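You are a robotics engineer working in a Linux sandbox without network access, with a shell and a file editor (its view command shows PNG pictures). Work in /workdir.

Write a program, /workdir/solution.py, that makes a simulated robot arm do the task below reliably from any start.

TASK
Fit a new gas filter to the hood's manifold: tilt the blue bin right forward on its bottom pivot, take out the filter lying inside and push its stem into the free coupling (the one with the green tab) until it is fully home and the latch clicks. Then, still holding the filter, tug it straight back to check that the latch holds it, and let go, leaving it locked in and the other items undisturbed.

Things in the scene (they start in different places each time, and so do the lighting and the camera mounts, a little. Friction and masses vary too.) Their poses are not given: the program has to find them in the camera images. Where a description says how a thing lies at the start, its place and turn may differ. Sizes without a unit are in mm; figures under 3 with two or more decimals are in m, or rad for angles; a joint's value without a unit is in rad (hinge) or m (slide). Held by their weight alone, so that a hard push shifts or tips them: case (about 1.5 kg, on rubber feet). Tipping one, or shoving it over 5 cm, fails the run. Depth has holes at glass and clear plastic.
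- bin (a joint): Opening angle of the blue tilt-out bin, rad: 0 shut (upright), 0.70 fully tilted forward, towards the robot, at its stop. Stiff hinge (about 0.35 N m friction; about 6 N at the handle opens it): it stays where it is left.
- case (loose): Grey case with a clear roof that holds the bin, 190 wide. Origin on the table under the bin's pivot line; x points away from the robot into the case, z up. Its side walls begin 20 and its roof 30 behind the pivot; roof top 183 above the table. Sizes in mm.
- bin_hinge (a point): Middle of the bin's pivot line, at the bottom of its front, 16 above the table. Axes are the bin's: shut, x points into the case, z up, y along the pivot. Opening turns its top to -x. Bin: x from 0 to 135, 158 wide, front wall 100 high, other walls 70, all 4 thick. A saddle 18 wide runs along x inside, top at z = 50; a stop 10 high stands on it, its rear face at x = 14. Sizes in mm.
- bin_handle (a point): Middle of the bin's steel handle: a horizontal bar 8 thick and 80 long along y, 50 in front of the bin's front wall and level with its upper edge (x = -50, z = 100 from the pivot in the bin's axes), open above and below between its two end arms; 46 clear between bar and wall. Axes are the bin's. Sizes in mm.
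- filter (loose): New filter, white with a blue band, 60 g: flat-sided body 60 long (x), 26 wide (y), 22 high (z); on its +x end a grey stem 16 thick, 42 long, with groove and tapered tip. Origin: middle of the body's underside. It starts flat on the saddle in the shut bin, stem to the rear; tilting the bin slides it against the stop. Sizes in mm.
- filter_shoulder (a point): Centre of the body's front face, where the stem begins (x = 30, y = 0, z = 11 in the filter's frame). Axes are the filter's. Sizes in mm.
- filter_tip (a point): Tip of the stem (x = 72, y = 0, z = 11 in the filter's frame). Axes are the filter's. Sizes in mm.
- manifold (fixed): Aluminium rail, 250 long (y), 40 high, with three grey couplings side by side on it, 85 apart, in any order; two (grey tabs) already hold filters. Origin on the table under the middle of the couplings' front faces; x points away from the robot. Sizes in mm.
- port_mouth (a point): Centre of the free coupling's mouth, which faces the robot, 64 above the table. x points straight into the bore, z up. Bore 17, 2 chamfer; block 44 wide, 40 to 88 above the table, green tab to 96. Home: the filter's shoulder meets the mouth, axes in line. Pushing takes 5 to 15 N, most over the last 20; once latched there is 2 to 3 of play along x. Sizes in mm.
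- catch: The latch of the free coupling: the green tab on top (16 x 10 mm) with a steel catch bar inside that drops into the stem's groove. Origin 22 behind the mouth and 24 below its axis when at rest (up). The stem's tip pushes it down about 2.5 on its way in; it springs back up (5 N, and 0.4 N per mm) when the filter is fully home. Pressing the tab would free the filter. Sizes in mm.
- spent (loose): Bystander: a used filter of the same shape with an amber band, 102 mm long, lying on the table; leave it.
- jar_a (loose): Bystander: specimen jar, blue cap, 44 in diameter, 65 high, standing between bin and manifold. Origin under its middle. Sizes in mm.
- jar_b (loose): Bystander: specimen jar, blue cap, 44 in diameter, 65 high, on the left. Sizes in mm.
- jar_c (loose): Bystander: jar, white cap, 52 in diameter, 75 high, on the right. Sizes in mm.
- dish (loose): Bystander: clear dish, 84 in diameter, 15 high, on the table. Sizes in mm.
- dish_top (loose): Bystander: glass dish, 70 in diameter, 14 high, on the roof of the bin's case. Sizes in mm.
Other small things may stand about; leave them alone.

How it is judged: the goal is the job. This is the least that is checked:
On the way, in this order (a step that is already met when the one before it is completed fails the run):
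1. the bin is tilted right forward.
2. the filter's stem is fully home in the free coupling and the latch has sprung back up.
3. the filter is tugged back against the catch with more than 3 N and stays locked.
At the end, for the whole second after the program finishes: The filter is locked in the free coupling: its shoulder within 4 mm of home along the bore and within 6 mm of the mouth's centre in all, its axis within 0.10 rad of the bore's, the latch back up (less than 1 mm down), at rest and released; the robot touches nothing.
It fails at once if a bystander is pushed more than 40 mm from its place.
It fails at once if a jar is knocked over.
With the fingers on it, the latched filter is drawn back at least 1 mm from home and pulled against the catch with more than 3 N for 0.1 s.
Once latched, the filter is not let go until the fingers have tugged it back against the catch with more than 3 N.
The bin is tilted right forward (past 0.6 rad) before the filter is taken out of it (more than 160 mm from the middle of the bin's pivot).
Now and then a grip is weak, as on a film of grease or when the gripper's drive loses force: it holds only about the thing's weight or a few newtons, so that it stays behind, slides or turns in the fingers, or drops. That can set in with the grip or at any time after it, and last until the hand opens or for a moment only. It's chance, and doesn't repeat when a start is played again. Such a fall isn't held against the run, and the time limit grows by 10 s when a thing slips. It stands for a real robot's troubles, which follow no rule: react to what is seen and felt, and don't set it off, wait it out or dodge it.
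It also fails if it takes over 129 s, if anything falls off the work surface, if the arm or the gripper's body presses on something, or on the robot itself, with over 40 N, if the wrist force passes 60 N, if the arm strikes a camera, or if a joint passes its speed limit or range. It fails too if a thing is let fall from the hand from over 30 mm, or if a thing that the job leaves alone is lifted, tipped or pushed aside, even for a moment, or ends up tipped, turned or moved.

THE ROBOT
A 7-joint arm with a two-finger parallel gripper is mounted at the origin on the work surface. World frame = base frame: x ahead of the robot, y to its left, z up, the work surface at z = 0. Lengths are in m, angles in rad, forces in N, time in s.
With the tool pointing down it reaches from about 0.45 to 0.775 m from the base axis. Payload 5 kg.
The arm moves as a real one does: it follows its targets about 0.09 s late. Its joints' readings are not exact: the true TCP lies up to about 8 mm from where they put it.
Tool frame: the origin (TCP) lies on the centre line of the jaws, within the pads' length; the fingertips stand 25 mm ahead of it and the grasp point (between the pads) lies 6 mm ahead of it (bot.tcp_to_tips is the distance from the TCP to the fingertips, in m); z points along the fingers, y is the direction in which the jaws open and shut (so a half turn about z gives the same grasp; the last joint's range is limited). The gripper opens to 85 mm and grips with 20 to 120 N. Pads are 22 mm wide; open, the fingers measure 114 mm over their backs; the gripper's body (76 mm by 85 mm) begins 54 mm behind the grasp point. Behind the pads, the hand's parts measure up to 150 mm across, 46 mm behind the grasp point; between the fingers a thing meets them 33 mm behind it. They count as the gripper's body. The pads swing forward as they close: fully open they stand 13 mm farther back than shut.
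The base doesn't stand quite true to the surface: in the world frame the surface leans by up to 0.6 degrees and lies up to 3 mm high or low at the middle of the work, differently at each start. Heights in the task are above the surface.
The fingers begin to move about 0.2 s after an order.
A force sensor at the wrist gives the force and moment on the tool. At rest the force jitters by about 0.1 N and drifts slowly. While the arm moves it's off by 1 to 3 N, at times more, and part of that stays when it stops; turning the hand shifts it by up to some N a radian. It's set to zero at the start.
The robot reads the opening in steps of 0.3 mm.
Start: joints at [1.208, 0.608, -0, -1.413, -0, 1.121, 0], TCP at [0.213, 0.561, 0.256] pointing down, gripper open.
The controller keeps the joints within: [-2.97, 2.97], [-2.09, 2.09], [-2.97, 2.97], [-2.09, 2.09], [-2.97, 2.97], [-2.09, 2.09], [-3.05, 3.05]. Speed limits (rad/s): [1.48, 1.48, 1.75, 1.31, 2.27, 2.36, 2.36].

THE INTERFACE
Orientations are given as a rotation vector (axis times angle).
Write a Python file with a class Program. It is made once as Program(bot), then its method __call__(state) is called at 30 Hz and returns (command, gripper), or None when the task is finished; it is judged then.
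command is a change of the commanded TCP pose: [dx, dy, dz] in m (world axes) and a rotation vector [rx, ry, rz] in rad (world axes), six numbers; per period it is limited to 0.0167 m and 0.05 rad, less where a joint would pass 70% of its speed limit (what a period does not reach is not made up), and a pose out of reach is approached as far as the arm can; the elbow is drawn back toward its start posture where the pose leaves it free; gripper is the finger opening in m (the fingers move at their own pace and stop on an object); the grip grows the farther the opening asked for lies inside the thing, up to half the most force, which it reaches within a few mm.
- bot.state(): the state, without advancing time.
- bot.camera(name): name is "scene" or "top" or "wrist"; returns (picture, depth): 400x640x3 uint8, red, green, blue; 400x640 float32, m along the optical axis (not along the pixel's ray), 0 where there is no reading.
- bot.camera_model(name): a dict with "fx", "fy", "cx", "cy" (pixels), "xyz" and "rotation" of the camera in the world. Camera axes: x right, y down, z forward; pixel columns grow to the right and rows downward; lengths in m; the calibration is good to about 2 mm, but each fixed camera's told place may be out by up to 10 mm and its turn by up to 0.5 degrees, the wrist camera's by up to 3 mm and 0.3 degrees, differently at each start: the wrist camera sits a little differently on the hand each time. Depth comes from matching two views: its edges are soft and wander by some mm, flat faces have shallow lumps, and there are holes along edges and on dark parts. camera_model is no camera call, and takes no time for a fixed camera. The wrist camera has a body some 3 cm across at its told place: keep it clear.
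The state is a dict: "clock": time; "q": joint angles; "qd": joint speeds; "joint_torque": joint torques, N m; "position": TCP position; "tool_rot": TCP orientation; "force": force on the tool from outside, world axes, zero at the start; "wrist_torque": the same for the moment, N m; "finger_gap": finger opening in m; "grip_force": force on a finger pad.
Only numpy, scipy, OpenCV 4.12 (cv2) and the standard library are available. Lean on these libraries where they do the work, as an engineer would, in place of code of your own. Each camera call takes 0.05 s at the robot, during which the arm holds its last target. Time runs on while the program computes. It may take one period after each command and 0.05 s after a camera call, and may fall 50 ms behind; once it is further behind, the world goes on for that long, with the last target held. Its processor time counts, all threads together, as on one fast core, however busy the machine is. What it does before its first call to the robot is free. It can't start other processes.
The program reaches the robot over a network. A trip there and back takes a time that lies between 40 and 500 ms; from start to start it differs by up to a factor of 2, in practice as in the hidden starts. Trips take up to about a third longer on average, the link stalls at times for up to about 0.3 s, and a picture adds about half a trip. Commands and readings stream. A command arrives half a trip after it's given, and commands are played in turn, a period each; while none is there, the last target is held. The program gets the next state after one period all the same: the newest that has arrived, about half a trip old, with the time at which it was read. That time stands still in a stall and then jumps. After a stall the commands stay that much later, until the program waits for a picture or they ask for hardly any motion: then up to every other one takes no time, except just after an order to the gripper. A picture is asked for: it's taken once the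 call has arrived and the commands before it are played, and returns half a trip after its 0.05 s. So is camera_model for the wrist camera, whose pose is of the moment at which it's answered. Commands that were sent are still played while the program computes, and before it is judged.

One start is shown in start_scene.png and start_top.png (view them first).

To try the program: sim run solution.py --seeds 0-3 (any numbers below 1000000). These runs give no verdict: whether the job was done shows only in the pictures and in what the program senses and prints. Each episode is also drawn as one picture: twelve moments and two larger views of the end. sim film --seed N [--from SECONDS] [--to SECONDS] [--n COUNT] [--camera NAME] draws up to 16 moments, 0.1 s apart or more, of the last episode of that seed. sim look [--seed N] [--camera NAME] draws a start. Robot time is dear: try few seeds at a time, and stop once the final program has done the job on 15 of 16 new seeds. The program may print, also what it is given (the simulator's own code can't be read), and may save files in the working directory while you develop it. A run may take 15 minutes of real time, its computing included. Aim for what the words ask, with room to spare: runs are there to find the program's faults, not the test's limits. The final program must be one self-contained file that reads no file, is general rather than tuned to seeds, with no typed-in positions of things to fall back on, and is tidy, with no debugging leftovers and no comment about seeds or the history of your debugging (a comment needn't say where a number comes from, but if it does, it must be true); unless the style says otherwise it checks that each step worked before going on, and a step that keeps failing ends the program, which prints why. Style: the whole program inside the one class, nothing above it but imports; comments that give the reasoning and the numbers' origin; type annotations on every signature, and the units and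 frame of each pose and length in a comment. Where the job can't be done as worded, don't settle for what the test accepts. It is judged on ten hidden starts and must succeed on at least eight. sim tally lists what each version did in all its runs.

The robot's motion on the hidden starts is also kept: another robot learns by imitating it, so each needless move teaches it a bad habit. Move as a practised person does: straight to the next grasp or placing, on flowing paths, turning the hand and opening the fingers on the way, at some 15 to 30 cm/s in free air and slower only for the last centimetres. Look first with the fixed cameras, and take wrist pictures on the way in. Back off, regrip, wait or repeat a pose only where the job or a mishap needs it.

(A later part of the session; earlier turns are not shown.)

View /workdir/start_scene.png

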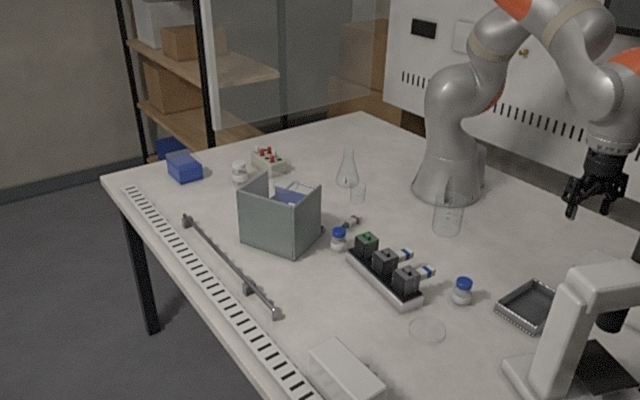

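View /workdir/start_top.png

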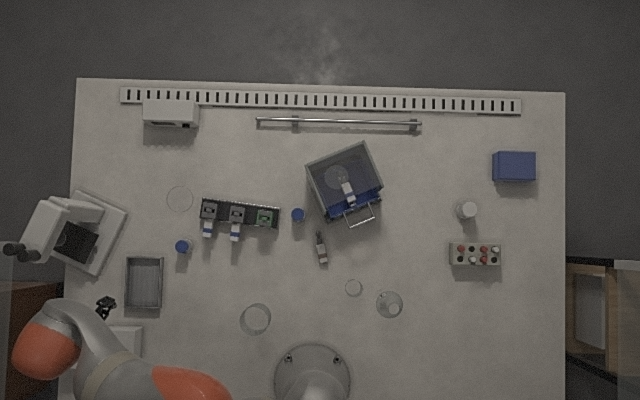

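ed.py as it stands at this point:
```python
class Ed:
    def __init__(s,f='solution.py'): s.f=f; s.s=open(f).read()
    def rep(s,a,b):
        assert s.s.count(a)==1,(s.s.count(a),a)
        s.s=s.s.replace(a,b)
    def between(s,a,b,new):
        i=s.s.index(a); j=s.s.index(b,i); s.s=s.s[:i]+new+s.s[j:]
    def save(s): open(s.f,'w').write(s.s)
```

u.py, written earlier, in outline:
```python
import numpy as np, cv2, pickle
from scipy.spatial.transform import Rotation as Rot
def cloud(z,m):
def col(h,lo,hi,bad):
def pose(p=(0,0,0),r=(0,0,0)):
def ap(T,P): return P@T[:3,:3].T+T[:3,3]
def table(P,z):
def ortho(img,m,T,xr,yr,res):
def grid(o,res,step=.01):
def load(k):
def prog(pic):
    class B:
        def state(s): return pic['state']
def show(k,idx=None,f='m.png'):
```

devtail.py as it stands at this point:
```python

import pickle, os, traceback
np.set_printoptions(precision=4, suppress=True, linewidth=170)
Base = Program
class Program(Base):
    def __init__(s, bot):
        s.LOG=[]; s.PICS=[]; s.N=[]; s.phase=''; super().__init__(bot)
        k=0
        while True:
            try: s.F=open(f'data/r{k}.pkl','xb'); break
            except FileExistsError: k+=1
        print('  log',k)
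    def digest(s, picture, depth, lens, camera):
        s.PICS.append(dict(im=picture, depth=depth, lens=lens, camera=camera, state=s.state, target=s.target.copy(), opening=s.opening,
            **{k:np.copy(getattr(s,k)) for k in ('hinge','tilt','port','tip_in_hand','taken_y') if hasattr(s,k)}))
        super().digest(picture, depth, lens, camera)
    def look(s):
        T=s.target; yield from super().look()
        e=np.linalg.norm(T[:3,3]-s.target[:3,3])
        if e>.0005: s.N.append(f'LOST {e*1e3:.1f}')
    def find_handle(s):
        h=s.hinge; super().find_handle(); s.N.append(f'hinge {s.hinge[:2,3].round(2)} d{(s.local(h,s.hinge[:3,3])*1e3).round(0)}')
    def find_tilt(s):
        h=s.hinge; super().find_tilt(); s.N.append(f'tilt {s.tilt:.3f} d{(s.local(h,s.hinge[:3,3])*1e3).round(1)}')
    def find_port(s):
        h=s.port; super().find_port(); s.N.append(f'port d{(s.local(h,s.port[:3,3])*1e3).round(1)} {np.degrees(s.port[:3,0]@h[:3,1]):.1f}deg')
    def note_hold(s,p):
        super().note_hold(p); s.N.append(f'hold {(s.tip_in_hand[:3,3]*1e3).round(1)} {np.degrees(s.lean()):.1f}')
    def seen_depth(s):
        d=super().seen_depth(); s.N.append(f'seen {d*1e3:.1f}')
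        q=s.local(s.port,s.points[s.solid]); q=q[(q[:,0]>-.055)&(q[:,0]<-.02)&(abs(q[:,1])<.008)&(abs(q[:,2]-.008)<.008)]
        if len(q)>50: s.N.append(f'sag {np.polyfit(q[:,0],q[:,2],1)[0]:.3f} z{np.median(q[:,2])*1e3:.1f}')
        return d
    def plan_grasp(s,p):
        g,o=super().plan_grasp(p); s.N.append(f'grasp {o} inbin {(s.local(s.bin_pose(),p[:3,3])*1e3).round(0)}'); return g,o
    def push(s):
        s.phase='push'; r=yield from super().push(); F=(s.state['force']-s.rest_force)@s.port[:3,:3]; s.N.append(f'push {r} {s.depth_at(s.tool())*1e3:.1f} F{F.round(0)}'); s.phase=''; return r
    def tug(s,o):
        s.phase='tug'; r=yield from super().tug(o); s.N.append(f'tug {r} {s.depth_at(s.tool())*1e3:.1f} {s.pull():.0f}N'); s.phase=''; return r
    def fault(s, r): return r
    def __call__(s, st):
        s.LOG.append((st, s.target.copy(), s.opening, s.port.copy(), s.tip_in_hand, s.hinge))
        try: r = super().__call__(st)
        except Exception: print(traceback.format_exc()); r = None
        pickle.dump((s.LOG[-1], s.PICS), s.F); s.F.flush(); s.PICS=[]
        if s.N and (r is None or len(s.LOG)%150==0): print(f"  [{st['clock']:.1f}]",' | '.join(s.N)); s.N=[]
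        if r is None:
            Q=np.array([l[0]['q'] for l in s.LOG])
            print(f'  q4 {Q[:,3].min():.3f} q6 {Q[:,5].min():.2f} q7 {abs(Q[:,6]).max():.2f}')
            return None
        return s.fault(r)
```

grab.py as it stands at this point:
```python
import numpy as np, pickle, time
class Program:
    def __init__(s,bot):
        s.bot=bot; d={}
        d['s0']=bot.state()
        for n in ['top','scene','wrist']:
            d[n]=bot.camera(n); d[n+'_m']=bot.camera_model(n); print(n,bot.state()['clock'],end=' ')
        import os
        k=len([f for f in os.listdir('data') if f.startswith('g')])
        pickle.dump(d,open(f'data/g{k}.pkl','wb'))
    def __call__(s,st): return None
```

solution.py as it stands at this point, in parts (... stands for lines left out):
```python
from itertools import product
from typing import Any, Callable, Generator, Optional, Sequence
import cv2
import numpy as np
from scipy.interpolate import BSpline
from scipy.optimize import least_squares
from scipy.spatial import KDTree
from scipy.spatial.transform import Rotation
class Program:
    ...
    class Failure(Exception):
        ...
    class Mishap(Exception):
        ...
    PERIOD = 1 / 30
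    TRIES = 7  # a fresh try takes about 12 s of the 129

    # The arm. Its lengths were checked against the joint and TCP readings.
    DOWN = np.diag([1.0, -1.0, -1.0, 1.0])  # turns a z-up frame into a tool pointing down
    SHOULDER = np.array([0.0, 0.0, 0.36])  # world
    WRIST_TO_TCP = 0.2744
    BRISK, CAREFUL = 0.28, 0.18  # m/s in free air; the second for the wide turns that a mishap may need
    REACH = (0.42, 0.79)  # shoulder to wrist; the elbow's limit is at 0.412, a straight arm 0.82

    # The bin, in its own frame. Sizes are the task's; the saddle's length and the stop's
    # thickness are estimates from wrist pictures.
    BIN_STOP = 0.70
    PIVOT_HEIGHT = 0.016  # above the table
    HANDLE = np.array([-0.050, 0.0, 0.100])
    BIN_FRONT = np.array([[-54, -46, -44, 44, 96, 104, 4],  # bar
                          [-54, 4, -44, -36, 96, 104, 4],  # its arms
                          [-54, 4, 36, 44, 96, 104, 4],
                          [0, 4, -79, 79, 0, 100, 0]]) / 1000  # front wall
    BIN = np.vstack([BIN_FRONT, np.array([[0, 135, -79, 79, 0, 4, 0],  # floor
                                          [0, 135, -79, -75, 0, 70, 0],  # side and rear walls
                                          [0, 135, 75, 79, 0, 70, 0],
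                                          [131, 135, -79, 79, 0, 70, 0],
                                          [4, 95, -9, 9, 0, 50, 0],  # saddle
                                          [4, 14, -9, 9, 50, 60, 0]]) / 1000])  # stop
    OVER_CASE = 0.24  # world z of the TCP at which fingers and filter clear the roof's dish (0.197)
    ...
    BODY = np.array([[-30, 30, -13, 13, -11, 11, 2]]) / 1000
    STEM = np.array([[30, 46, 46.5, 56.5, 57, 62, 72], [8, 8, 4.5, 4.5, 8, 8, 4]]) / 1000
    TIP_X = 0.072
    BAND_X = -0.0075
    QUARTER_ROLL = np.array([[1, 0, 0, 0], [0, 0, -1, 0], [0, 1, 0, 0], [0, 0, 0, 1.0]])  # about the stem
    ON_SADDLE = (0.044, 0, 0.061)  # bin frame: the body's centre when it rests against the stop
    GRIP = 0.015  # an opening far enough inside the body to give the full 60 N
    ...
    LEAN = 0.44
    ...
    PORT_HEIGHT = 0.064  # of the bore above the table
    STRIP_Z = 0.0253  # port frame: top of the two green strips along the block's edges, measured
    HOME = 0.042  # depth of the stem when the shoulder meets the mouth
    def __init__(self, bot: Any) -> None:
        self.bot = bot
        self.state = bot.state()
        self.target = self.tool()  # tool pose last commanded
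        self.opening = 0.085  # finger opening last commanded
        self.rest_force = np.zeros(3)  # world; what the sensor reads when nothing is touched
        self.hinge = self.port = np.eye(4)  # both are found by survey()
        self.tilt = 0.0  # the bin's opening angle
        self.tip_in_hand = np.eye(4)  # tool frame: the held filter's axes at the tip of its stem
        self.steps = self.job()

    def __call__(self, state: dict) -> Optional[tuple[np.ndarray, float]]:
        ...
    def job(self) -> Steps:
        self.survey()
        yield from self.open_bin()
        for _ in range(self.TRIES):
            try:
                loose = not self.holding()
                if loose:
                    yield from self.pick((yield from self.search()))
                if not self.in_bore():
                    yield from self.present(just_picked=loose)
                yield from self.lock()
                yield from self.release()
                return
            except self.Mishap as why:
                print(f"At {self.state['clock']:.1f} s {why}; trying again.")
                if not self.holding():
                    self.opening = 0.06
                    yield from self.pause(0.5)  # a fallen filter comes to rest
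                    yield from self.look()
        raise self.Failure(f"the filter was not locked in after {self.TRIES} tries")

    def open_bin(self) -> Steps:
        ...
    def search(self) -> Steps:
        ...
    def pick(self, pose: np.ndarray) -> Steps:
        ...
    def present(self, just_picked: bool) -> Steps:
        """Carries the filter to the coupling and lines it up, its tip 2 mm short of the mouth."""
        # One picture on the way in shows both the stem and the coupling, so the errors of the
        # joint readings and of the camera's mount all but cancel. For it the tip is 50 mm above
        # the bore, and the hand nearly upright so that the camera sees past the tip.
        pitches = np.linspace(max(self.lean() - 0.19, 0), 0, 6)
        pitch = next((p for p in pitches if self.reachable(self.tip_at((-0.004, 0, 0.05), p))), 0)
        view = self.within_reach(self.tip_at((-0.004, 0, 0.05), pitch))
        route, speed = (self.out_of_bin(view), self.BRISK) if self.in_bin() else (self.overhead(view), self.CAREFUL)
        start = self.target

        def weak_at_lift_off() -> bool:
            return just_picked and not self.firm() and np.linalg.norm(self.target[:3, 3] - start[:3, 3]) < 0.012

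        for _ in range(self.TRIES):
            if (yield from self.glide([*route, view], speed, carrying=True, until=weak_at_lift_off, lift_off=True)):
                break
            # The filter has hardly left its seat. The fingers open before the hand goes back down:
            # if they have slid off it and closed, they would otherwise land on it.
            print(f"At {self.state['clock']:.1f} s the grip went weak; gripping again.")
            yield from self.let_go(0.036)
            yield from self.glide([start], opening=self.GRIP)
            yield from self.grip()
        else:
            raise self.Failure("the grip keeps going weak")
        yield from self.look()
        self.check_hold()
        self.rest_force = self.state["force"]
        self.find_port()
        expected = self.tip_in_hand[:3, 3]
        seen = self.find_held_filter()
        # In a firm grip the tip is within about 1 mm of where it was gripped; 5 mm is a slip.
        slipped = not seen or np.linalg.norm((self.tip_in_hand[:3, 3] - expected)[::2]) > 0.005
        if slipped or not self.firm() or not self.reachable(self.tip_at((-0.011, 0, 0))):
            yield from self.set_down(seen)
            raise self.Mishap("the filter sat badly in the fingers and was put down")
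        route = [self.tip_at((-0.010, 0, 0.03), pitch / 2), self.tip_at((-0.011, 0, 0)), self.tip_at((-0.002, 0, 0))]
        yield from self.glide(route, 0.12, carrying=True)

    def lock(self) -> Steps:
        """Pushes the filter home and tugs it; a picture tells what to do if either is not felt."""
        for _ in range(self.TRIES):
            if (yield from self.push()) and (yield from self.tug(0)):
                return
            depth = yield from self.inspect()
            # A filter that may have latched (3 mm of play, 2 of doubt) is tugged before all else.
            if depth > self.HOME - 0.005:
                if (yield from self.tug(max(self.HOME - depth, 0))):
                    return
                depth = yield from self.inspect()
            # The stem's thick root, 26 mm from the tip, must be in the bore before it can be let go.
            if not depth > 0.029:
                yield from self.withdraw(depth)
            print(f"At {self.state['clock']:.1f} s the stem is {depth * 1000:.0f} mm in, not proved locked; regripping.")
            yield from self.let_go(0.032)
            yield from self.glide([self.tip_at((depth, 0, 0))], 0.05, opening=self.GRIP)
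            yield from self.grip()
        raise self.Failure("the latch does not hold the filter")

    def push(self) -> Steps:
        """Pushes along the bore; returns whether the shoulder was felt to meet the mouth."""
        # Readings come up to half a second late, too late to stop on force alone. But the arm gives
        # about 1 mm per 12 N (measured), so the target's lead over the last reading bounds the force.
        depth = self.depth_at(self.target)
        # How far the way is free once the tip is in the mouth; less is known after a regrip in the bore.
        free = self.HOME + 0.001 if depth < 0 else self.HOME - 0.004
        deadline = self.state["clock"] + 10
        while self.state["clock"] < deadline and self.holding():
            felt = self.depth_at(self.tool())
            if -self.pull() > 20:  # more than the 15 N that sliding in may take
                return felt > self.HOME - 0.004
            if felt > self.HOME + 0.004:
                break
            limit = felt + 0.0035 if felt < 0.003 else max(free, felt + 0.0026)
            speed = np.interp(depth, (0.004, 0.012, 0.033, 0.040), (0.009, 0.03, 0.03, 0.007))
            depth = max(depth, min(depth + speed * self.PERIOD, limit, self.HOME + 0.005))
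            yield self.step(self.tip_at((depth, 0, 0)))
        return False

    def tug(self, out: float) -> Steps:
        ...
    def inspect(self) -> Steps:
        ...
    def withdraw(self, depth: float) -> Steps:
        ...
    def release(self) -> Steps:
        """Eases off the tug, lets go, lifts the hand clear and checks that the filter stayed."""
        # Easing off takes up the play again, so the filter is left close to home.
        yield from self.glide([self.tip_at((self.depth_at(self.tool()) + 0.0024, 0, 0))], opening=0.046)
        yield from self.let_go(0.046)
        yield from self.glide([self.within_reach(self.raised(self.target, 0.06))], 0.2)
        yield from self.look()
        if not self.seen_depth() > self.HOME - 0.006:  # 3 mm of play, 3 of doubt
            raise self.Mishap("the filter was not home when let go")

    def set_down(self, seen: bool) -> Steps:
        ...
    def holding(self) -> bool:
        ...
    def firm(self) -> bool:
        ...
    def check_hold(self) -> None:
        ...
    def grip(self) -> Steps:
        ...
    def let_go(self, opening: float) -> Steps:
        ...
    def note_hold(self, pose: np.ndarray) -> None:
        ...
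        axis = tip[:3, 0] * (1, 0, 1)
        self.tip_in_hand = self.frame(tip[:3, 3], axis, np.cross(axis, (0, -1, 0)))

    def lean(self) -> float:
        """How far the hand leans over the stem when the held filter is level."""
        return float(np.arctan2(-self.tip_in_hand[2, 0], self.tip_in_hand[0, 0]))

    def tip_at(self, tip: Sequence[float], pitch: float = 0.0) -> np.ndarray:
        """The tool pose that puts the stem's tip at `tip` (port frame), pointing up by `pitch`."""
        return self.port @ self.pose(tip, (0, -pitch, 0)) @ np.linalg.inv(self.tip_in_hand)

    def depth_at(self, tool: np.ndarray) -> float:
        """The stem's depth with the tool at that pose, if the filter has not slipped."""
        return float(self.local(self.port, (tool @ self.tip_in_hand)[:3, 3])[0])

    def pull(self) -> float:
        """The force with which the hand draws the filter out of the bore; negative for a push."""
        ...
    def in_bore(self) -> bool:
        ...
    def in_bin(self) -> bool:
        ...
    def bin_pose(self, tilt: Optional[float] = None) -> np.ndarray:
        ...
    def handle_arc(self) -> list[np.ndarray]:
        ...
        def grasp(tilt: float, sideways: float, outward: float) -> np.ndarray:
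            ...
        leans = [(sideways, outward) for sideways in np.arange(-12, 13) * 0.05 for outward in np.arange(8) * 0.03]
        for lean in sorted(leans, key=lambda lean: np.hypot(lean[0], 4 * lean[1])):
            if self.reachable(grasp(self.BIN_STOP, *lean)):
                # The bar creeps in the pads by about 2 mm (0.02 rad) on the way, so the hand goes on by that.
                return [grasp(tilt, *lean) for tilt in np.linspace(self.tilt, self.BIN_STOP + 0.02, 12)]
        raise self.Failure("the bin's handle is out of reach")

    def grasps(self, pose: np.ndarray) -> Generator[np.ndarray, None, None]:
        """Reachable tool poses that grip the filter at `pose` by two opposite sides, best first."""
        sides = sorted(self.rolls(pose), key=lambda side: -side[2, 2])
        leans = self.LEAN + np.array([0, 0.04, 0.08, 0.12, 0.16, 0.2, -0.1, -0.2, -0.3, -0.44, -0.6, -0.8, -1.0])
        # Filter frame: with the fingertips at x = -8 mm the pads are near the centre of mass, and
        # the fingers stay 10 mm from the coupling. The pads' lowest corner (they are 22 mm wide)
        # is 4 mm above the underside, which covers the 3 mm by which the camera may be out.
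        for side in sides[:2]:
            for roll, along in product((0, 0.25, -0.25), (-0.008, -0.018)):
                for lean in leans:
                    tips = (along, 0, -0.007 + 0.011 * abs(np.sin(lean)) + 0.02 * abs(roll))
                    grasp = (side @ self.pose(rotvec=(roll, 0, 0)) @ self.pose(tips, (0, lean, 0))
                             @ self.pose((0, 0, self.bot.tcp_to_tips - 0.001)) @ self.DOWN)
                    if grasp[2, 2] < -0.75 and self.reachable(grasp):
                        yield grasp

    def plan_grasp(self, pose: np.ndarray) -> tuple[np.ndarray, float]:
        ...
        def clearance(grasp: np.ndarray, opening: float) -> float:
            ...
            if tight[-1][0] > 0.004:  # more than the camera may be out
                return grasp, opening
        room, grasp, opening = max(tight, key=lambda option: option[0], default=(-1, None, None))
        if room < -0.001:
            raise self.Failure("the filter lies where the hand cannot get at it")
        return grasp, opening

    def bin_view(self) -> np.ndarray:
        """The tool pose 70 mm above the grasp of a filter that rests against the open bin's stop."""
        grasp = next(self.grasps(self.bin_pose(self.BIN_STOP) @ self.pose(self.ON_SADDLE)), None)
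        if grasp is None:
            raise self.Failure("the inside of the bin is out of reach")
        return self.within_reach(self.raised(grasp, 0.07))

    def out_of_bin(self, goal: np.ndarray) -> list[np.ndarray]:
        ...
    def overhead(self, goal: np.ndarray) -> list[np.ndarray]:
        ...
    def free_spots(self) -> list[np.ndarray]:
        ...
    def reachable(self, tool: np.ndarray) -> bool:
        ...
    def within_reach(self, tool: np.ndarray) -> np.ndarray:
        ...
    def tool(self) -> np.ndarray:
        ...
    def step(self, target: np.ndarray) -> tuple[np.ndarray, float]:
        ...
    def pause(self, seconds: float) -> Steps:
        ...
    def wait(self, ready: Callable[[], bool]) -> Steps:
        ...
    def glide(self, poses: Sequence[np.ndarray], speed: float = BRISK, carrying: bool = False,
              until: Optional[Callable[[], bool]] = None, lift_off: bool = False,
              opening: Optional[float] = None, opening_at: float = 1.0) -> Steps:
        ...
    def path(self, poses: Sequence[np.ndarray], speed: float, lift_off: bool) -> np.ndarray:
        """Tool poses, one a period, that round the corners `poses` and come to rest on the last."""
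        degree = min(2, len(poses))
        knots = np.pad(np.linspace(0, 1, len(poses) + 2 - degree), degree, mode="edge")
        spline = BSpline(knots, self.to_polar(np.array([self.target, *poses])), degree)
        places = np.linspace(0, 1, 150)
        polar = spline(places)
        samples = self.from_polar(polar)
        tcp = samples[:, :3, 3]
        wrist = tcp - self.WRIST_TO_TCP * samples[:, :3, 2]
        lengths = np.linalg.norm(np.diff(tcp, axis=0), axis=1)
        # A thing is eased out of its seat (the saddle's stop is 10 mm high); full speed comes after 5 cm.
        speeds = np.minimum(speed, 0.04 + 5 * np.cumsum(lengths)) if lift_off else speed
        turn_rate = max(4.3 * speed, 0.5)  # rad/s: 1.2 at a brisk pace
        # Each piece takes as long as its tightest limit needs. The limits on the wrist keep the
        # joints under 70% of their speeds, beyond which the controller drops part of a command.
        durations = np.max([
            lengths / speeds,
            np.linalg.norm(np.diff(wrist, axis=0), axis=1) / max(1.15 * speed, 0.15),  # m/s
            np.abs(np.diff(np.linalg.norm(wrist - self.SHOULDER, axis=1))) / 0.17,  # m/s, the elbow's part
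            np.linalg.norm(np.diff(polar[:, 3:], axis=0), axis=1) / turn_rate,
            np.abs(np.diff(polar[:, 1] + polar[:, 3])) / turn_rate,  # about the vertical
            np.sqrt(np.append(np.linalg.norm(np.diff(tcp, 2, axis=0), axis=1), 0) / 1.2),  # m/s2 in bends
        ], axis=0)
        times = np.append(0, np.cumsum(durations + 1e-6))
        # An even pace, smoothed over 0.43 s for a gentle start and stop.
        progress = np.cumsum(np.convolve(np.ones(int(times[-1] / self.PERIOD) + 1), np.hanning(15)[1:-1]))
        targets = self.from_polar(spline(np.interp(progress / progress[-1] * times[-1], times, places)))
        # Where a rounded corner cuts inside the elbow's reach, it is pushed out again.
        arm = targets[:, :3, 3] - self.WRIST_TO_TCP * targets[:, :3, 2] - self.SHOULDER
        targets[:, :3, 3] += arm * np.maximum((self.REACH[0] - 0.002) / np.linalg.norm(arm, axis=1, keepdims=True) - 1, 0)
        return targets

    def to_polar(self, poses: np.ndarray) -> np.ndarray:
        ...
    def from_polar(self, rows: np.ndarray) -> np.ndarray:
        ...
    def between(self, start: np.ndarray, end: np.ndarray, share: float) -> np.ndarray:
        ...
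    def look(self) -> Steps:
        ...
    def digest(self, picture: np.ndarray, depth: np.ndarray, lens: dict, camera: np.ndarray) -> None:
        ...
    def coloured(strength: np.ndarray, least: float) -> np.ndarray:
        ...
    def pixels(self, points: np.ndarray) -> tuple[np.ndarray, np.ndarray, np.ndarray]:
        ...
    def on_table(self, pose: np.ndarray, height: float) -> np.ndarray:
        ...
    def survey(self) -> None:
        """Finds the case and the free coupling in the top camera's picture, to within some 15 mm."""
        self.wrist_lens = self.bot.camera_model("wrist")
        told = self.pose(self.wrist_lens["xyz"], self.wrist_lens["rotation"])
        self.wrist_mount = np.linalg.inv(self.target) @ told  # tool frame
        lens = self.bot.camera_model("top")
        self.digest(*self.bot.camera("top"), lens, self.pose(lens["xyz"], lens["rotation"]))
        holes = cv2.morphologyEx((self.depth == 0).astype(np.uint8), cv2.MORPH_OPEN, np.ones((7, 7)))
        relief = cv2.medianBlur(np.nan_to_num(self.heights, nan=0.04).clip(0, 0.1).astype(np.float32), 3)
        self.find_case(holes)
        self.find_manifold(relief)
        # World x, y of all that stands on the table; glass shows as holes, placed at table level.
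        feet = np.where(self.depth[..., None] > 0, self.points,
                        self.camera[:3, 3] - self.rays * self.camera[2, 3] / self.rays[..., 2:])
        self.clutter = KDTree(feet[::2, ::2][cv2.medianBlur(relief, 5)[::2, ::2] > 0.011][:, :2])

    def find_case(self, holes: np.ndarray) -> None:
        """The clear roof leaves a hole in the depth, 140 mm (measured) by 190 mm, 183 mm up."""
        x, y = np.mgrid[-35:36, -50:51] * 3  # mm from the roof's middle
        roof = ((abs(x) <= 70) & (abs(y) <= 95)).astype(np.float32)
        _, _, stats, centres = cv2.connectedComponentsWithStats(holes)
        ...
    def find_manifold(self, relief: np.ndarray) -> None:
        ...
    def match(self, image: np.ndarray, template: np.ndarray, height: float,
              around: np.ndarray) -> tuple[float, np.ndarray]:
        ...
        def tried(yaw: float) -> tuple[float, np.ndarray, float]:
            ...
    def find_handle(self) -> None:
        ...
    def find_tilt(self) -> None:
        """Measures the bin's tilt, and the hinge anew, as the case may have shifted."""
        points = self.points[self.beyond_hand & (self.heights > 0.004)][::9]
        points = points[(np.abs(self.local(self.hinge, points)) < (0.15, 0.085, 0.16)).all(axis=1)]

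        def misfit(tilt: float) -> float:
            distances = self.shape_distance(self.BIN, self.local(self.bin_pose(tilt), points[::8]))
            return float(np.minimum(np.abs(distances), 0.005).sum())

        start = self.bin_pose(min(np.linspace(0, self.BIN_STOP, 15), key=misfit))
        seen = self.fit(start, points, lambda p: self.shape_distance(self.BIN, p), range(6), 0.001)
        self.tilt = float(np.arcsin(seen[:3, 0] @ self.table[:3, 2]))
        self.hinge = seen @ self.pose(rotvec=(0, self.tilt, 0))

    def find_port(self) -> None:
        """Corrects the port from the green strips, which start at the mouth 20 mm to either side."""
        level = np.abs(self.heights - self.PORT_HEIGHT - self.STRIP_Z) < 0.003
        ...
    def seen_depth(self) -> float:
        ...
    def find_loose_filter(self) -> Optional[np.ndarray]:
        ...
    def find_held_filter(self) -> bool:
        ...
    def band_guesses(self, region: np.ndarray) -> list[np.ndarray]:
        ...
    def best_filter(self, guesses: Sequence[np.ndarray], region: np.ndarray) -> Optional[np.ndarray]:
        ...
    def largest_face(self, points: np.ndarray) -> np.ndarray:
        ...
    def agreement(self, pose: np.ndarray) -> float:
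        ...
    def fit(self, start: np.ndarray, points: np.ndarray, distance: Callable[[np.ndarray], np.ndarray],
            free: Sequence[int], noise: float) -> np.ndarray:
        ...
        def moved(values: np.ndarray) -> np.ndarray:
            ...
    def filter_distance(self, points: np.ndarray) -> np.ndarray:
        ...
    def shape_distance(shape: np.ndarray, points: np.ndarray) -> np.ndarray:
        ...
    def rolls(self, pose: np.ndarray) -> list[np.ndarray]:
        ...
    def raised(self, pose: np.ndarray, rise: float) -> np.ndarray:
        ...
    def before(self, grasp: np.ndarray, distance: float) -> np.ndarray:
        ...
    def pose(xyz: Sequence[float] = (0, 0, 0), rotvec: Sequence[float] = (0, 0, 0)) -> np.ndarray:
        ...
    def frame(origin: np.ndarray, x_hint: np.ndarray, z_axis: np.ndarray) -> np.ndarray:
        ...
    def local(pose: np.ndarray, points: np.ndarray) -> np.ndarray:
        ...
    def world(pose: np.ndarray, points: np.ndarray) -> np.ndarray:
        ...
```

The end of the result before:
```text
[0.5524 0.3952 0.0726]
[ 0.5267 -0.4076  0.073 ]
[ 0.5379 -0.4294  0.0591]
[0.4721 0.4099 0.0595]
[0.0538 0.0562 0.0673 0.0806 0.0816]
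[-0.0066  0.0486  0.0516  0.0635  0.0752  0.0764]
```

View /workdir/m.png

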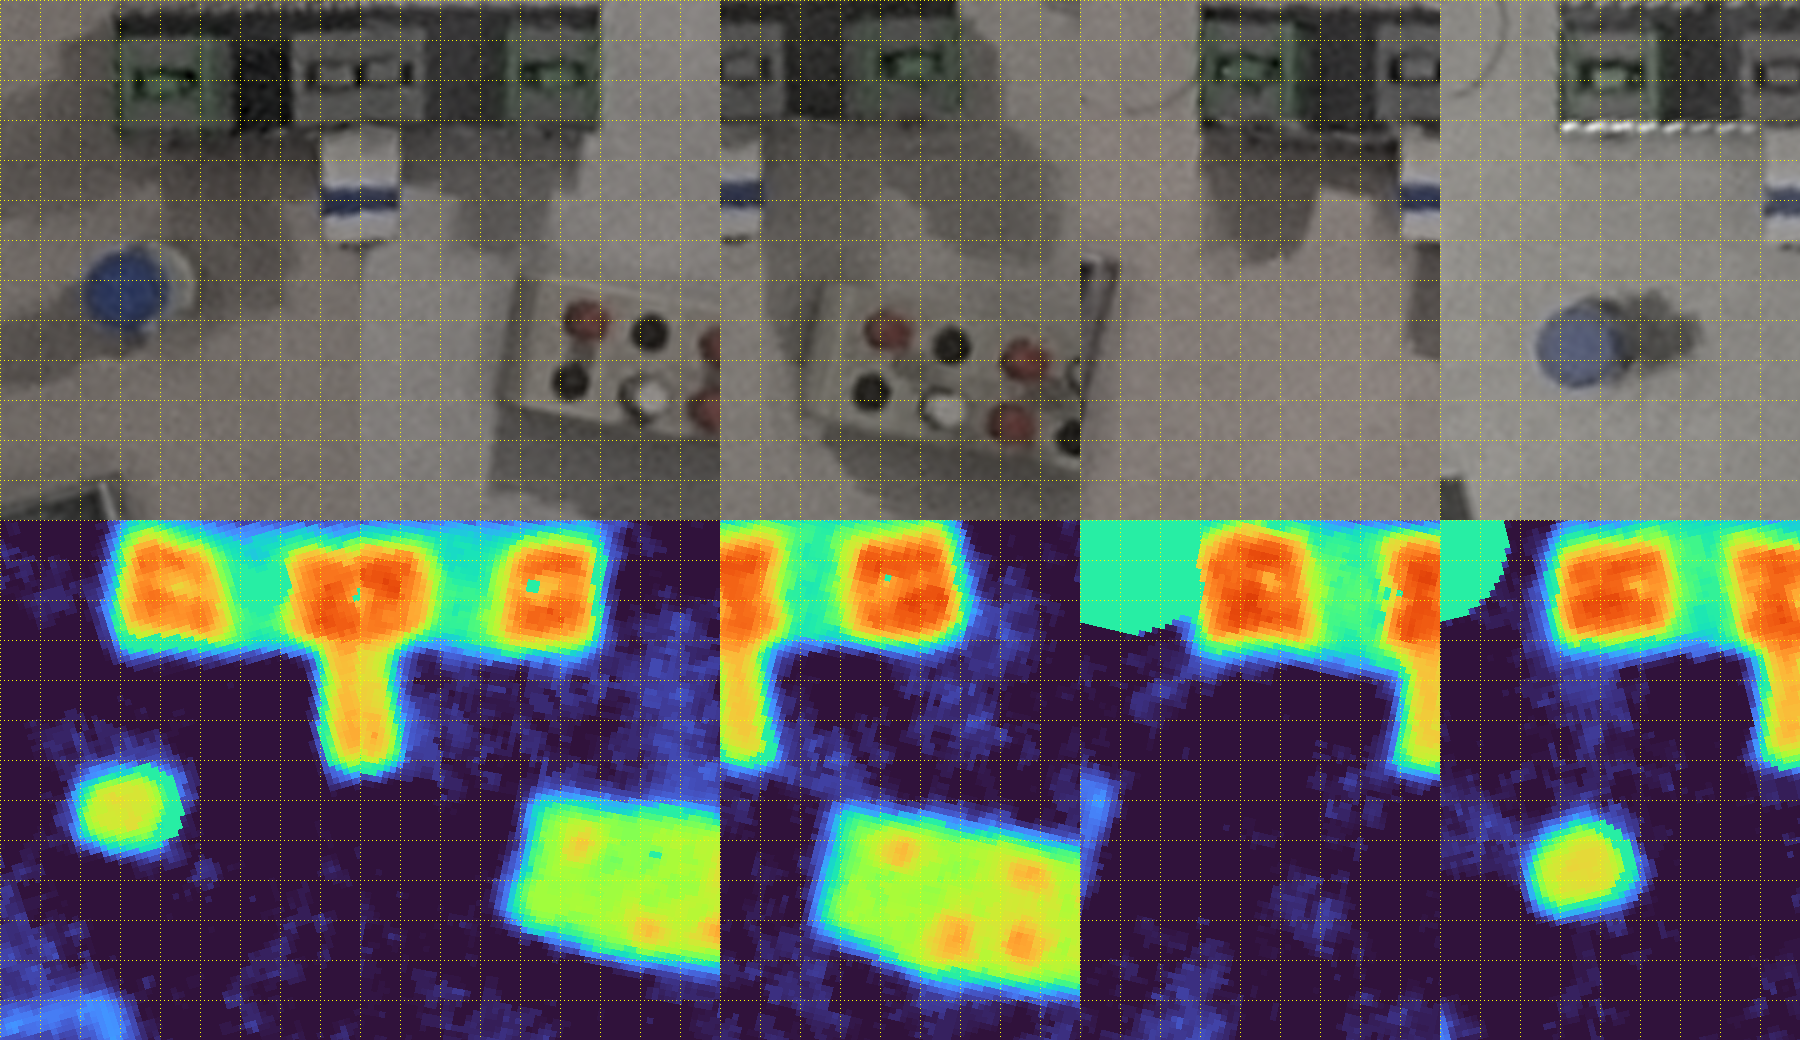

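```bash
cd /workdir; python3 - <<'E'
from ed import Ed
import re
e=Ed()
e.rep("REACH = (0.42, 0.79)  # shoulder to wrist; the elbow's limit is at 0.412, a straight arm 0.82",
"UPPER_ARM, FOREARM = 0.42, 0.40\n    REACH = (0.42, 0.805)  # shoulder to wrist; the elbow's limit is at 0.412, a straight arm 0.82")
e.rep('''meets the mouth

''','''meets the mouth
    # Depth, and the most the stem may be askew there (rad). Its short head turns in the bore like a
    # ball and the groove leaves 4 mm of room; from 26 mm on the thick root leaves only 0.5 mm.
    MOST_ASKEW = ((0.008, 0.016, 0.022, 0.028, 0.038), (0.34, 0.2, 0.15, 0.05, 0))

''')
e.rep('''        self.steps = self.job()''','''        self.askew = np.zeros(3)  # port frame: axis of the filter's slant at entry, times its share of MOST_ASKEW
        self.steps = self.job()''')
e.rep('''                if not self.in_bore():
                    yield from self.present(just_picked=loose)
''','''                if self.in_bore():
                    yield from self.glide([self.at_depth(self.depth_at(self.target))], 0.05)
                else:
                    yield from self.present(just_picked=loose)
''')
e.between("        # One picture on the way in","        route, speed =",'''        # One picture on the way in shows both the stem and the coupling, so the errors of the
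        # joint readings and of the camera's mount all but cancel. For it the hand is nearly upright,
        # so that the camera sees past the tip, and the filter's rear end 90 mm up, above any jar.
        views = [self.port @ self.pose((-0.004, 0, 0.065), (0, -pitch, 0)) @ np.linalg.inv(self.tip_in_hand)
                 for pitch in np.linspace(np.clip(self.lean() - 0.19, 0, 0.3), 0, 6)]
        view = next(filter(self.reachable, views), self.within_reach(views[-1]))
''')
e.between("        if slipped or not self.firm()","    def lock(self)",'''        if slipped or not self.firm() or not self.plan_entry():
            yield from self.set_down(seen)
            raise self.Mishap("the filter sat badly in the fingers and was put down")
        route = [self.raised(self.at_depth(-0.010), 0.035), self.at_depth(-0.011), self.at_depth(-0.002)]
        if not (yield from self.glide(route, 0.14, carrying=True, until=lambda: not self.firm())):
            raise self.Mishap("the grip faltered")

''')
e.between("    def tip_at(self","    def depth_at",'''    def at_depth(self, depth: float) -> np.ndarray:
        """The tool pose with the stem at that depth. A slant turns about the stem's head, whose
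        widest part is 12 mm from the tip, or about the mouth until the head has reached it."""
        head = np.clip(depth, 0, 0.012)
        slant = self.pose((depth - head, 0, 0), self.askew * np.interp(depth, *self.MOST_ASKEW))  # port frame
        return self.port @ slant @ self.pose((head, 0, 0)) @ np.linalg.inv(self.tip_in_hand)

''')
e.s=re.sub(r"self\.tip_at\(\((.*?), 0, 0\)\)",r"self.at_depth(\1)",e.s)
e.rep('''            if felt > self.HOME + 0.004:
                break
            limit = felt + 0.0035 if felt < 0.003 else max(free, felt + 0.0026)
            speed = np.interp(depth, (0.004, 0.012, 0.033, 0.040), (0.009, 0.03, 0.03, 0.007))
''','''            entering = felt < 0.007  # until then the tip may yet strike the block
            wedged = np.linalg.norm(self.state["force"] - self.rest_force) > 30
            if felt > self.HOME + 0.004 or wedged or (entering and not self.firm()):
                break
            limit = felt + 0.004 if entering else max(free, felt + 0.0026)
            inside = 0.012 if self.askew.any() else 0.03  # m/s; slower while the hand has to turn as well
            speed = np.interp(depth, (0.008, 0.014, 0.033, 0.040), (0.009, inside, inside, 0.007))
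''')
e.rep('''0.0024)], opening=0.046)
        yield from self.let_go(0.046)''','''0.0024)], opening=0.038)
        yield from self.let_go(0.038)''')
e.rep('''self.raised(self.target, 0.06))], 0.2)
''','''self.raised(self.target, 0.06))], 0.2, opening=0.046)
''')
e.between("    def grasps(self","    def bin_view",'''    def grasps(self, pose: np.ndarray) -> list[np.ndarray]:
        """Reachable tool poses that grip the filter at `pose` by two opposite sides, best first."""
        sides = sorted(self.rolls(pose), key=lambda side: -side[2, 2])[:2]
        leans = self.LEAN + np.array([0, 0.04, 0.08, 0.12, 0.16, 0.2, -0.1, -0.2, -0.3, -0.44, -0.6, -0.8, -1.0])
        ends = [self.port @ self.pose((depth - self.TIP_X, 0, 0)) for depth in (-0.011, self.HOME + 0.005)]
        good, awkward = [], []
        # Filter frame: with the fingertips at x = -8 mm the pads are near the centre of mass, and
        # the fingers stay 10 mm from the coupling. The pads' lowest corner (they are 22 mm wide)
        # is 4 mm above the underside, which covers the 3 mm by which the camera may be out.
        for side, roll, along, lean in product(sides, (0, 0.25, -0.25), (-0.008, -0.018), leans):
            tips = (along, 0, -0.007 + 0.011 * abs(np.sin(lean)) + 0.02 * abs(roll))
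            hold = self.pose(tips, (0, lean, 0)) @ self.pose((0, 0, self.bot.tcp_to_tips - 0.001)) @ self.DOWN
            grasp = side @ self.pose(rotvec=(roll, 0, 0)) @ hold
            if grasp[2, 2] < -0.75 and self.reachable(grasp):
                # A hold in which the arm cannot do the whole push means a regrip on the table.
                (good if all(self.reachable(end @ hold) for end in ends) else awkward).append(grasp)
        return good + awkward

    def plan_grasp(self, pose: np.ndarray) -> tuple[np.ndarray, float]:
        """The best grasp (tool pose, opening) of the filter at `pose` for which the hand meets nothing."""
        # The table is taken 3 mm lower, as grasps() has allowed for the camera's error there already.
        seen = self.solid & self.beyond_hand
        points = self.points[seen] - np.outer(self.heights[seen] < 0.004, (0, 0, 0.003))  # world
        points = points[np.linalg.norm((points - pose[:3, 3])[:, :2], axis=1) < np.where(points[:, 2] < 0.01, 0.06, 0.2)]
        points = points[self.filter_distance(self.local(pose, points)) > 0.004]
        points = points[np.unique(np.rint(points / 0.005), axis=0, return_index=True)[1]]
        # What lies outside this picture, or behind the hand, is known from the top camera.
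        tall = self.tall + self.port[:3, 3]
        tall = tall[np.linalg.norm(tall - pose[:3, 3], axis=1) < 0.2]
        rows, columns, _ = self.pixels(tall)
        unseen = ~np.pad((self.beyond_hand & (self.depth > 0))[1:-1, 1:-1], 1)[rows, columns]
        # The clear roof and its dish give no depth: they are added as a slab, in the hinge frame.
        roof = np.mgrid[0.03:0.171:0.01, -0.095:0.096:0.01, 0.167:0.182:0.014].reshape(3, -1).T
        points = np.vstack([points, tall[unseen], self.world(self.hinge, roof)])
        tight = []
        for grasp, opening in product(self.grasps(pose), (0.046, 0.035)):
            room = min(self.hand_clearance(self.before(grasp, short), opening, points) for short in (0, 0.04, 0.09))
            if room > 0.004:  # more than the camera may be out
                return grasp, opening
            tight.append((room, grasp, opening))
        room, grasp, opening = max(tight, key=lambda option: option[0], default=(-1, None, None))
        if room < -0.001:
            raise self.Failure("the filter lies where the hand cannot get at it")
        return grasp, opening

    def plan_entry(self) -> bool:
        """Chooses how the stem enters the mouth; returns whether the arm can reach all the way."""
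        # The filter is 102 mm long, and a jar or a rack may stand nearer than that to the mouth. It
        # then goes in askew, its rear end swung up or aside, and straightens as the stem goes deeper.
        points = self.tall + self.port[:3, 3]  # world
        x, y, _ = self.local(self.port, points).T
        points = points[(x < -0.03) & (x > -0.2) & (np.abs(y) < 0.06)]
        points = np.vstack([points - (0, 0, lower) for lower in (0, 0.01, 0.02)])  # their sides too
        options = []
        for share, towards in [(0, 0), *product((0.25, 0.5, 0.75, 1), (0, 0.6, -0.6, 1.2, -1.2))]:
            self.askew = share * np.array([0, np.cos(towards), np.sin(towards)])
            tools = [self.at_depth(depth) for depth in np.arange(-0.011, self.HOME + 0.005, 0.004)]
            if all(map(self.reachable, tools)):
                to_middle = self.tip_in_hand @ self.pose((-self.TIP_X, 0, 0))
                rooms = np.array([min(self.hand_clearance(tool, 0.026, points),
                                      self.filter_distance(self.local(tool @ to_middle, points)).min(initial=1))
                                  for tool in tools])
                options.append((np.sum(np.maximum(0.005 - rooms, 0) ** 2), self.askew))  # 5 mm: the top camera's blur
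                if options[-1][0] == 0:
                    break
        self.askew = min(options, key=lambda option: option[0], default=(0, np.zeros(3)))[1]
        return bool(options)

    def hand_clearance(self, tool: np.ndarray, opening: float, points: np.ndarray) -> float:
        """Distance from the hand at that tool pose and opening to world points, two strays let pass."""
        # The +y half of the hand in the tool frame, from the task's sizes and wrist pictures.
        gap = opening * 500  # mm from the centre line to a pad
        hand = np.array([[-11, 11, gap, gap + 9, 5, 24, 0],  # fingertip
                         [-11, 11, gap, gap + 15, -12, 5, 0],  # pad
                         [-13, 13, gap, gap + 32, -36, -12, 4],  # knuckle
                         [-19, 19, -gap, 55 + gap / 2, -90, -27, 4],  # links and palm
                         [-38, 38, -43, 43, -200, -48, 4],  # body
                         [63, 93, -23, 23, -133, -103, 0]]) / 1000  # camera
        folded = self.local(tool, points)
        folded[:, 1] = np.abs(folded[:, 1])
        return float(np.partition(self.shape_distance(hand, folded), 2)[2]) if len(points) > 2 else 1.0

''')
e.rep('''        grasp = next(self.grasps(self.bin_pose(self.BIN_STOP) @ self.pose(self.ON_SADDLE)), None)
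        if grasp is None:
            raise self.Failure("the inside of the bin is out of reach")
        return self.within_reach(self.raised(grasp, 0.07))''','''        grasps = self.grasps(self.bin_pose(self.BIN_STOP) @ self.pose(self.ON_SADDLE))
        if not grasps:
            raise self.Failure("the inside of the bin is out of reach")
        return self.within_reach(self.raised(grasps[0], 0.07))''')
e.rep('''            np.abs(np.diff(np.linalg.norm(wrist - self.SHOULDER, axis=1))) / 0.17,  # m/s, the elbow's part
''','''            np.abs(np.diff(elbow)) / 0.65,  # rad/s
''')
e.rep('''        lengths = np.linalg.norm(np.diff(tcp''','''        stretch = np.sum((wrist - self.SHOULDER) ** 2, axis=1) - self.UPPER_ARM ** 2 - self.FOREARM ** 2
        elbow = np.arccos(np.clip(stretch / (2 * self.UPPER_ARM * self.FOREARM), -1, 1))
        lengths = np.linalg.norm(np.diff(tcp''')
e.rep('''        self.clutter = KDTree(feet[::2, ::2][cv2.medianBlur(relief, 5)[::2, ::2] > 0.011][:, :2])
''','''        self.clutter = KDTree(feet[::2, ::2][cv2.medianBlur(relief, 5)[::2, ::2] > 0.011][:, :2])
        # The tops of all that the hand might meet, but for the case and the bin, which will move. They
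        # are kept as offsets from the port (world axes), so that they share in its corrections.
        tall = self.points[(self.heights > 0.04) & (self.heights < 0.2)]
        x, y, _ = self.local(self.hinge, tall).T
        self.tall = tall[(np.abs(x - 0.06) > 0.14) | (np.abs(y) > 0.11)] - self.port[:3, 3]
''')
e.rep('''        start = self.bin_pose(min(np.linspace(0, self.BIN_STOP, 15), key=misfit))
        seen = self.fit(start, points, lambda p: self.shape_distance(self.BIN, p), range(6), 0.001)
''','''        seen = self.bin_pose(min(np.linspace(0, self.BIN_STOP, 15), key=misfit))
        # Only the faces turned to the camera are seen, so a wall taken for its own far side is a
        # false fit 4 mm off. A coarse pass against the walls' middle planes rules that out.
        for distance, noise in ((lambda p: self.shape_distance(self.BIN_SHEETS, p) - 0.002, 0.003),
                                (lambda p: self.shape_distance(self.BIN, p), 0.001)):
            seen = self.fit(seen, points, distance, range(6), noise)
''')
e.between("        # Only the faces turned","        self.tilt = float(np.arcsin",'''        for noise in (0.004, 0.001):
            seen = self.fit(seen, points, lambda p: self.shape_distance(self.BIN, p), range(6), noise)
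''')
e.save()
e=Ed('devtail.py')
e.rep("    def fault(s, r)","    def plan_entry(s):\n        r=super().plan_entry()\n        if s.askew.any() or not r: s.N.append(f'ASKEW {r} {s.askew.round(2)}')\n        return r\n    def fault(s, r)")
e.rep("'taken_y')","'taken_y','tall')")
e.rep("q4 {Q[:,3].min():.3f}","q4 {Q[:,3].min():.3f} {Q[:,3].max():.2f}")
e.save()
E
grep -n "tip_at\|at_depth" solution.py; cat > t12.py <<'E'
from u import *
import solution,time
for k in range(2,19):
    L,P=load(k); p=prog(P[2]); h=p.hinge; t=time.process_time(); p.find_tilt(); t=time.process_time()-t
    region=p.solid; T=p.find_loose_filter(); print(k,round(p.tilt,3),round(np.arcsin(T[:3,0]@p.table[:3,2]),3),(p.local(h,p.hinge[:3,3])*1e3).round(1),(p.local(p.bin_pose(),T[:3,3])*1e3).round(1),round(t,2))
L,P=load(18); tip=P[3]['tip_in_hand']
for k in range(16):
    d=pickle.load(open(f'data/g{k}.pkl','rb'))
    class B:
        tcp_to_tips=.025
        def state(s): return d['s0']
        def camera(s,n): return d[n]
        def camera_model(s,n): return d[n+'_m']
    p=solution.Program(B()); p.survey(); p.tip_in_hand=tip; t=time.process_time(); r=p.plan_entry(); t=time.process_time()-t
    pts=p.tall+p.port[:3,3]; pts=pts[p.local(p.port,pts)[:,0]<-.03]
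    print(k,r,p.askew,round(t,3),[round(1e3*min(p.hand_clearance(p.at_depth(x),.026,pts),p.filter_distance(p.local(p.at_depth(x)@tip@pose((-.072,0,0)),pts)).min())) for x in np.arange(-.011,.045,.004)])
E
OMP_NUM_THREADS=1 python3 t12.py
```

```text
116:                    yield from self.glide([self.at_depth(self.depth_at(self.target))], 0.05)
228:        route = [self.raised(self.at_depth(-0.010), 0.035), self.at_depth(-0.011), self.at_depth(-0.002)]
248:            yield from self.glide([self.at_depth(depth)], 0.05, opening=self.GRIP)
272:            yield self.step(self.at_depth(depth))
291:            yield self.step(self.at_depth(depth))
297:        yield from self.glide([self.at_depth(self.depth_at(self.tool()))])
304:        yield from self.glide([self.at_depth(np.clip(np.nan_to_num(slid), 0, 0.02) - 0.015)], 0.05, carrying=True)
314:        yield from self.glide([self.at_depth(self.depth_at(self.tool()) + 0.0024)], opening=0.038)
389:    def at_depth(self, depth: float) -> np.ndarray:
489:            tools = [self.at_depth(depth) for depth in np.arange(-0.011, self.HOME + 0.005, 0.004)]
2 0.739 0.673 [ 4.4 -1.9  5.9] [42.   1.2 55. ] 0.03
3 0.739 0.682 [0.3 1.3 4.9] [41.9  3.6 55.6] 0.03
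4 0.7 0.7 [-1.  -2.5  0.3] [43.7 -3.3 61.1] 0.01
5 0.696 0.695 [-1.7  1.1 -0.1] [44.1 -0.6 61.1] 0.02
6 0.703 0.695 [0.5 0.7 1. ] [44.  -4.1 61.2] 0.01
7 0.702 0.693 [ 1.8 -0.3  0.9] [43.7  1.6 61.2] 0.02
8 0.702 0.699 [0.6 0.2 1. ] [43.9 -3.3 61.1] 0.01
9 0.699 0.693 [ 1.7 -0.5  0.9] [43.8  1.3 61.2] 0.02
10 0.702 0.695 [-0.1 -0.7  1.1] [44.2  2.1 61.2] 0.01
11 0.7 0.695 [-0.6  1.   0.9] [43.2 -2.7 61.3] 0.01
12 0.701 0.691 [0.4 3.2 0.4] [44.2 -2.  61. ] 0.02
13 0.702 0.7 [-0.3  1.5  0.4] [43.   1.1 61.1] 0.01
14 0.7 0.69 [ 0.1 -1.8  0.7] [43.8 -0.7 60.9] 0.01
15 0.7 0.698 [-0.4  1.   0.3] [43.3  3.3 61.2] 0.01
16 0.702 0.691 [0.3 3.2 0.3] [44.2 -1.3 61. ] 0.02
17 0.753 0.695 [ 3.2 -5.2  6.3] [42.7 -0.2 56. ] 0.03
18 0.701 0.69 [-0.3 -2.5  0.3] [44.  -0.5 61. ] 0.01
0 True [0. 0. 0.] 0.002 [32, 32, 32, 33, 32, 32, 32, 33, 33, 35, 36, 38, 38, 39]
1 True [0. 0. 0.] 0.002 [33, 34, 34, 35, 36, 36, 37, 38, 39, 40, 41, 42, 44, 45]
2 True [0. 0. 0.] 0.002 [40, 39, 38, 38, 38, 37, 38, 38, 39, 40, 42, 43, 45, 46]
3 True [0. 0. 0.] 0.001 [35, 34, 33, 33, 33, 33, 33, 33, 34, 35, 36, 38, 39, 40]
4 True [0. 0. 0.] 0.002 [38, 36, 36, 36, 36, 36, 36, 37, 38, 39, 40, 41, 42, 43]
5 True [0. 0. 0.] 0.002 [32, 31, 31, 32, 33, 32, 32, 33, 35, 36, 37, 38, 39, 40]
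6 True [0. 0. 0.] 0.001 [40, 39, 38, 38, 38, 38, 39, 39, 40, 41, 42, 43, 45, 46]
7 True [0. 0. 0.] 0.001 [34, 34, 33, 33, 33, 33, 34, 34, 35, 36, 37, 39, 40, 41]
8 True [0. 0. 0.] 0.001 [35, 35, 35, 35, 36, 36, 36, 37, 38, 39, 41, 42, 43, 44]
9 True [0. 0. 0.] 0.001 [33, 32, 32, 32, 31, 32, 33, 33, 34, 35, 37, 38, 40, 41]
10 True [0. 0. 0.] 0.002 [32, 32, 33, 33, 33, 34, 35, 36, 37, 38, 40, 41, 43, 44]
11 True [0. 0. 0.] 0.002 [36, 35, 36, 35, 35, 35, 36, 36, 37, 39, 40, 41, 43, 44]
12 True [0.     0.2718 0.699 ] 0.028 [10, 10, 10, 11, 12, 12, 9, 7, 9, 7, 6, 6, 8, 11]
13 True [ 0.      0.4127 -0.2823] 0.03 [6, 8, 9, 9, 9, 8, 7, 6, 8, 12, 15, 18, 22, 26]
14 True [0. 1. 0.] 0.071 [6, 7, 9, 10, 11, 12, 11, 14, 16, 17, 20, 23, 26, 30]
15 True [0. 0. 0.] 0.002 [38, 37, 37, 36, 37, 37, 38, 39, 40, 41, 42, 43, 44, 45]
```

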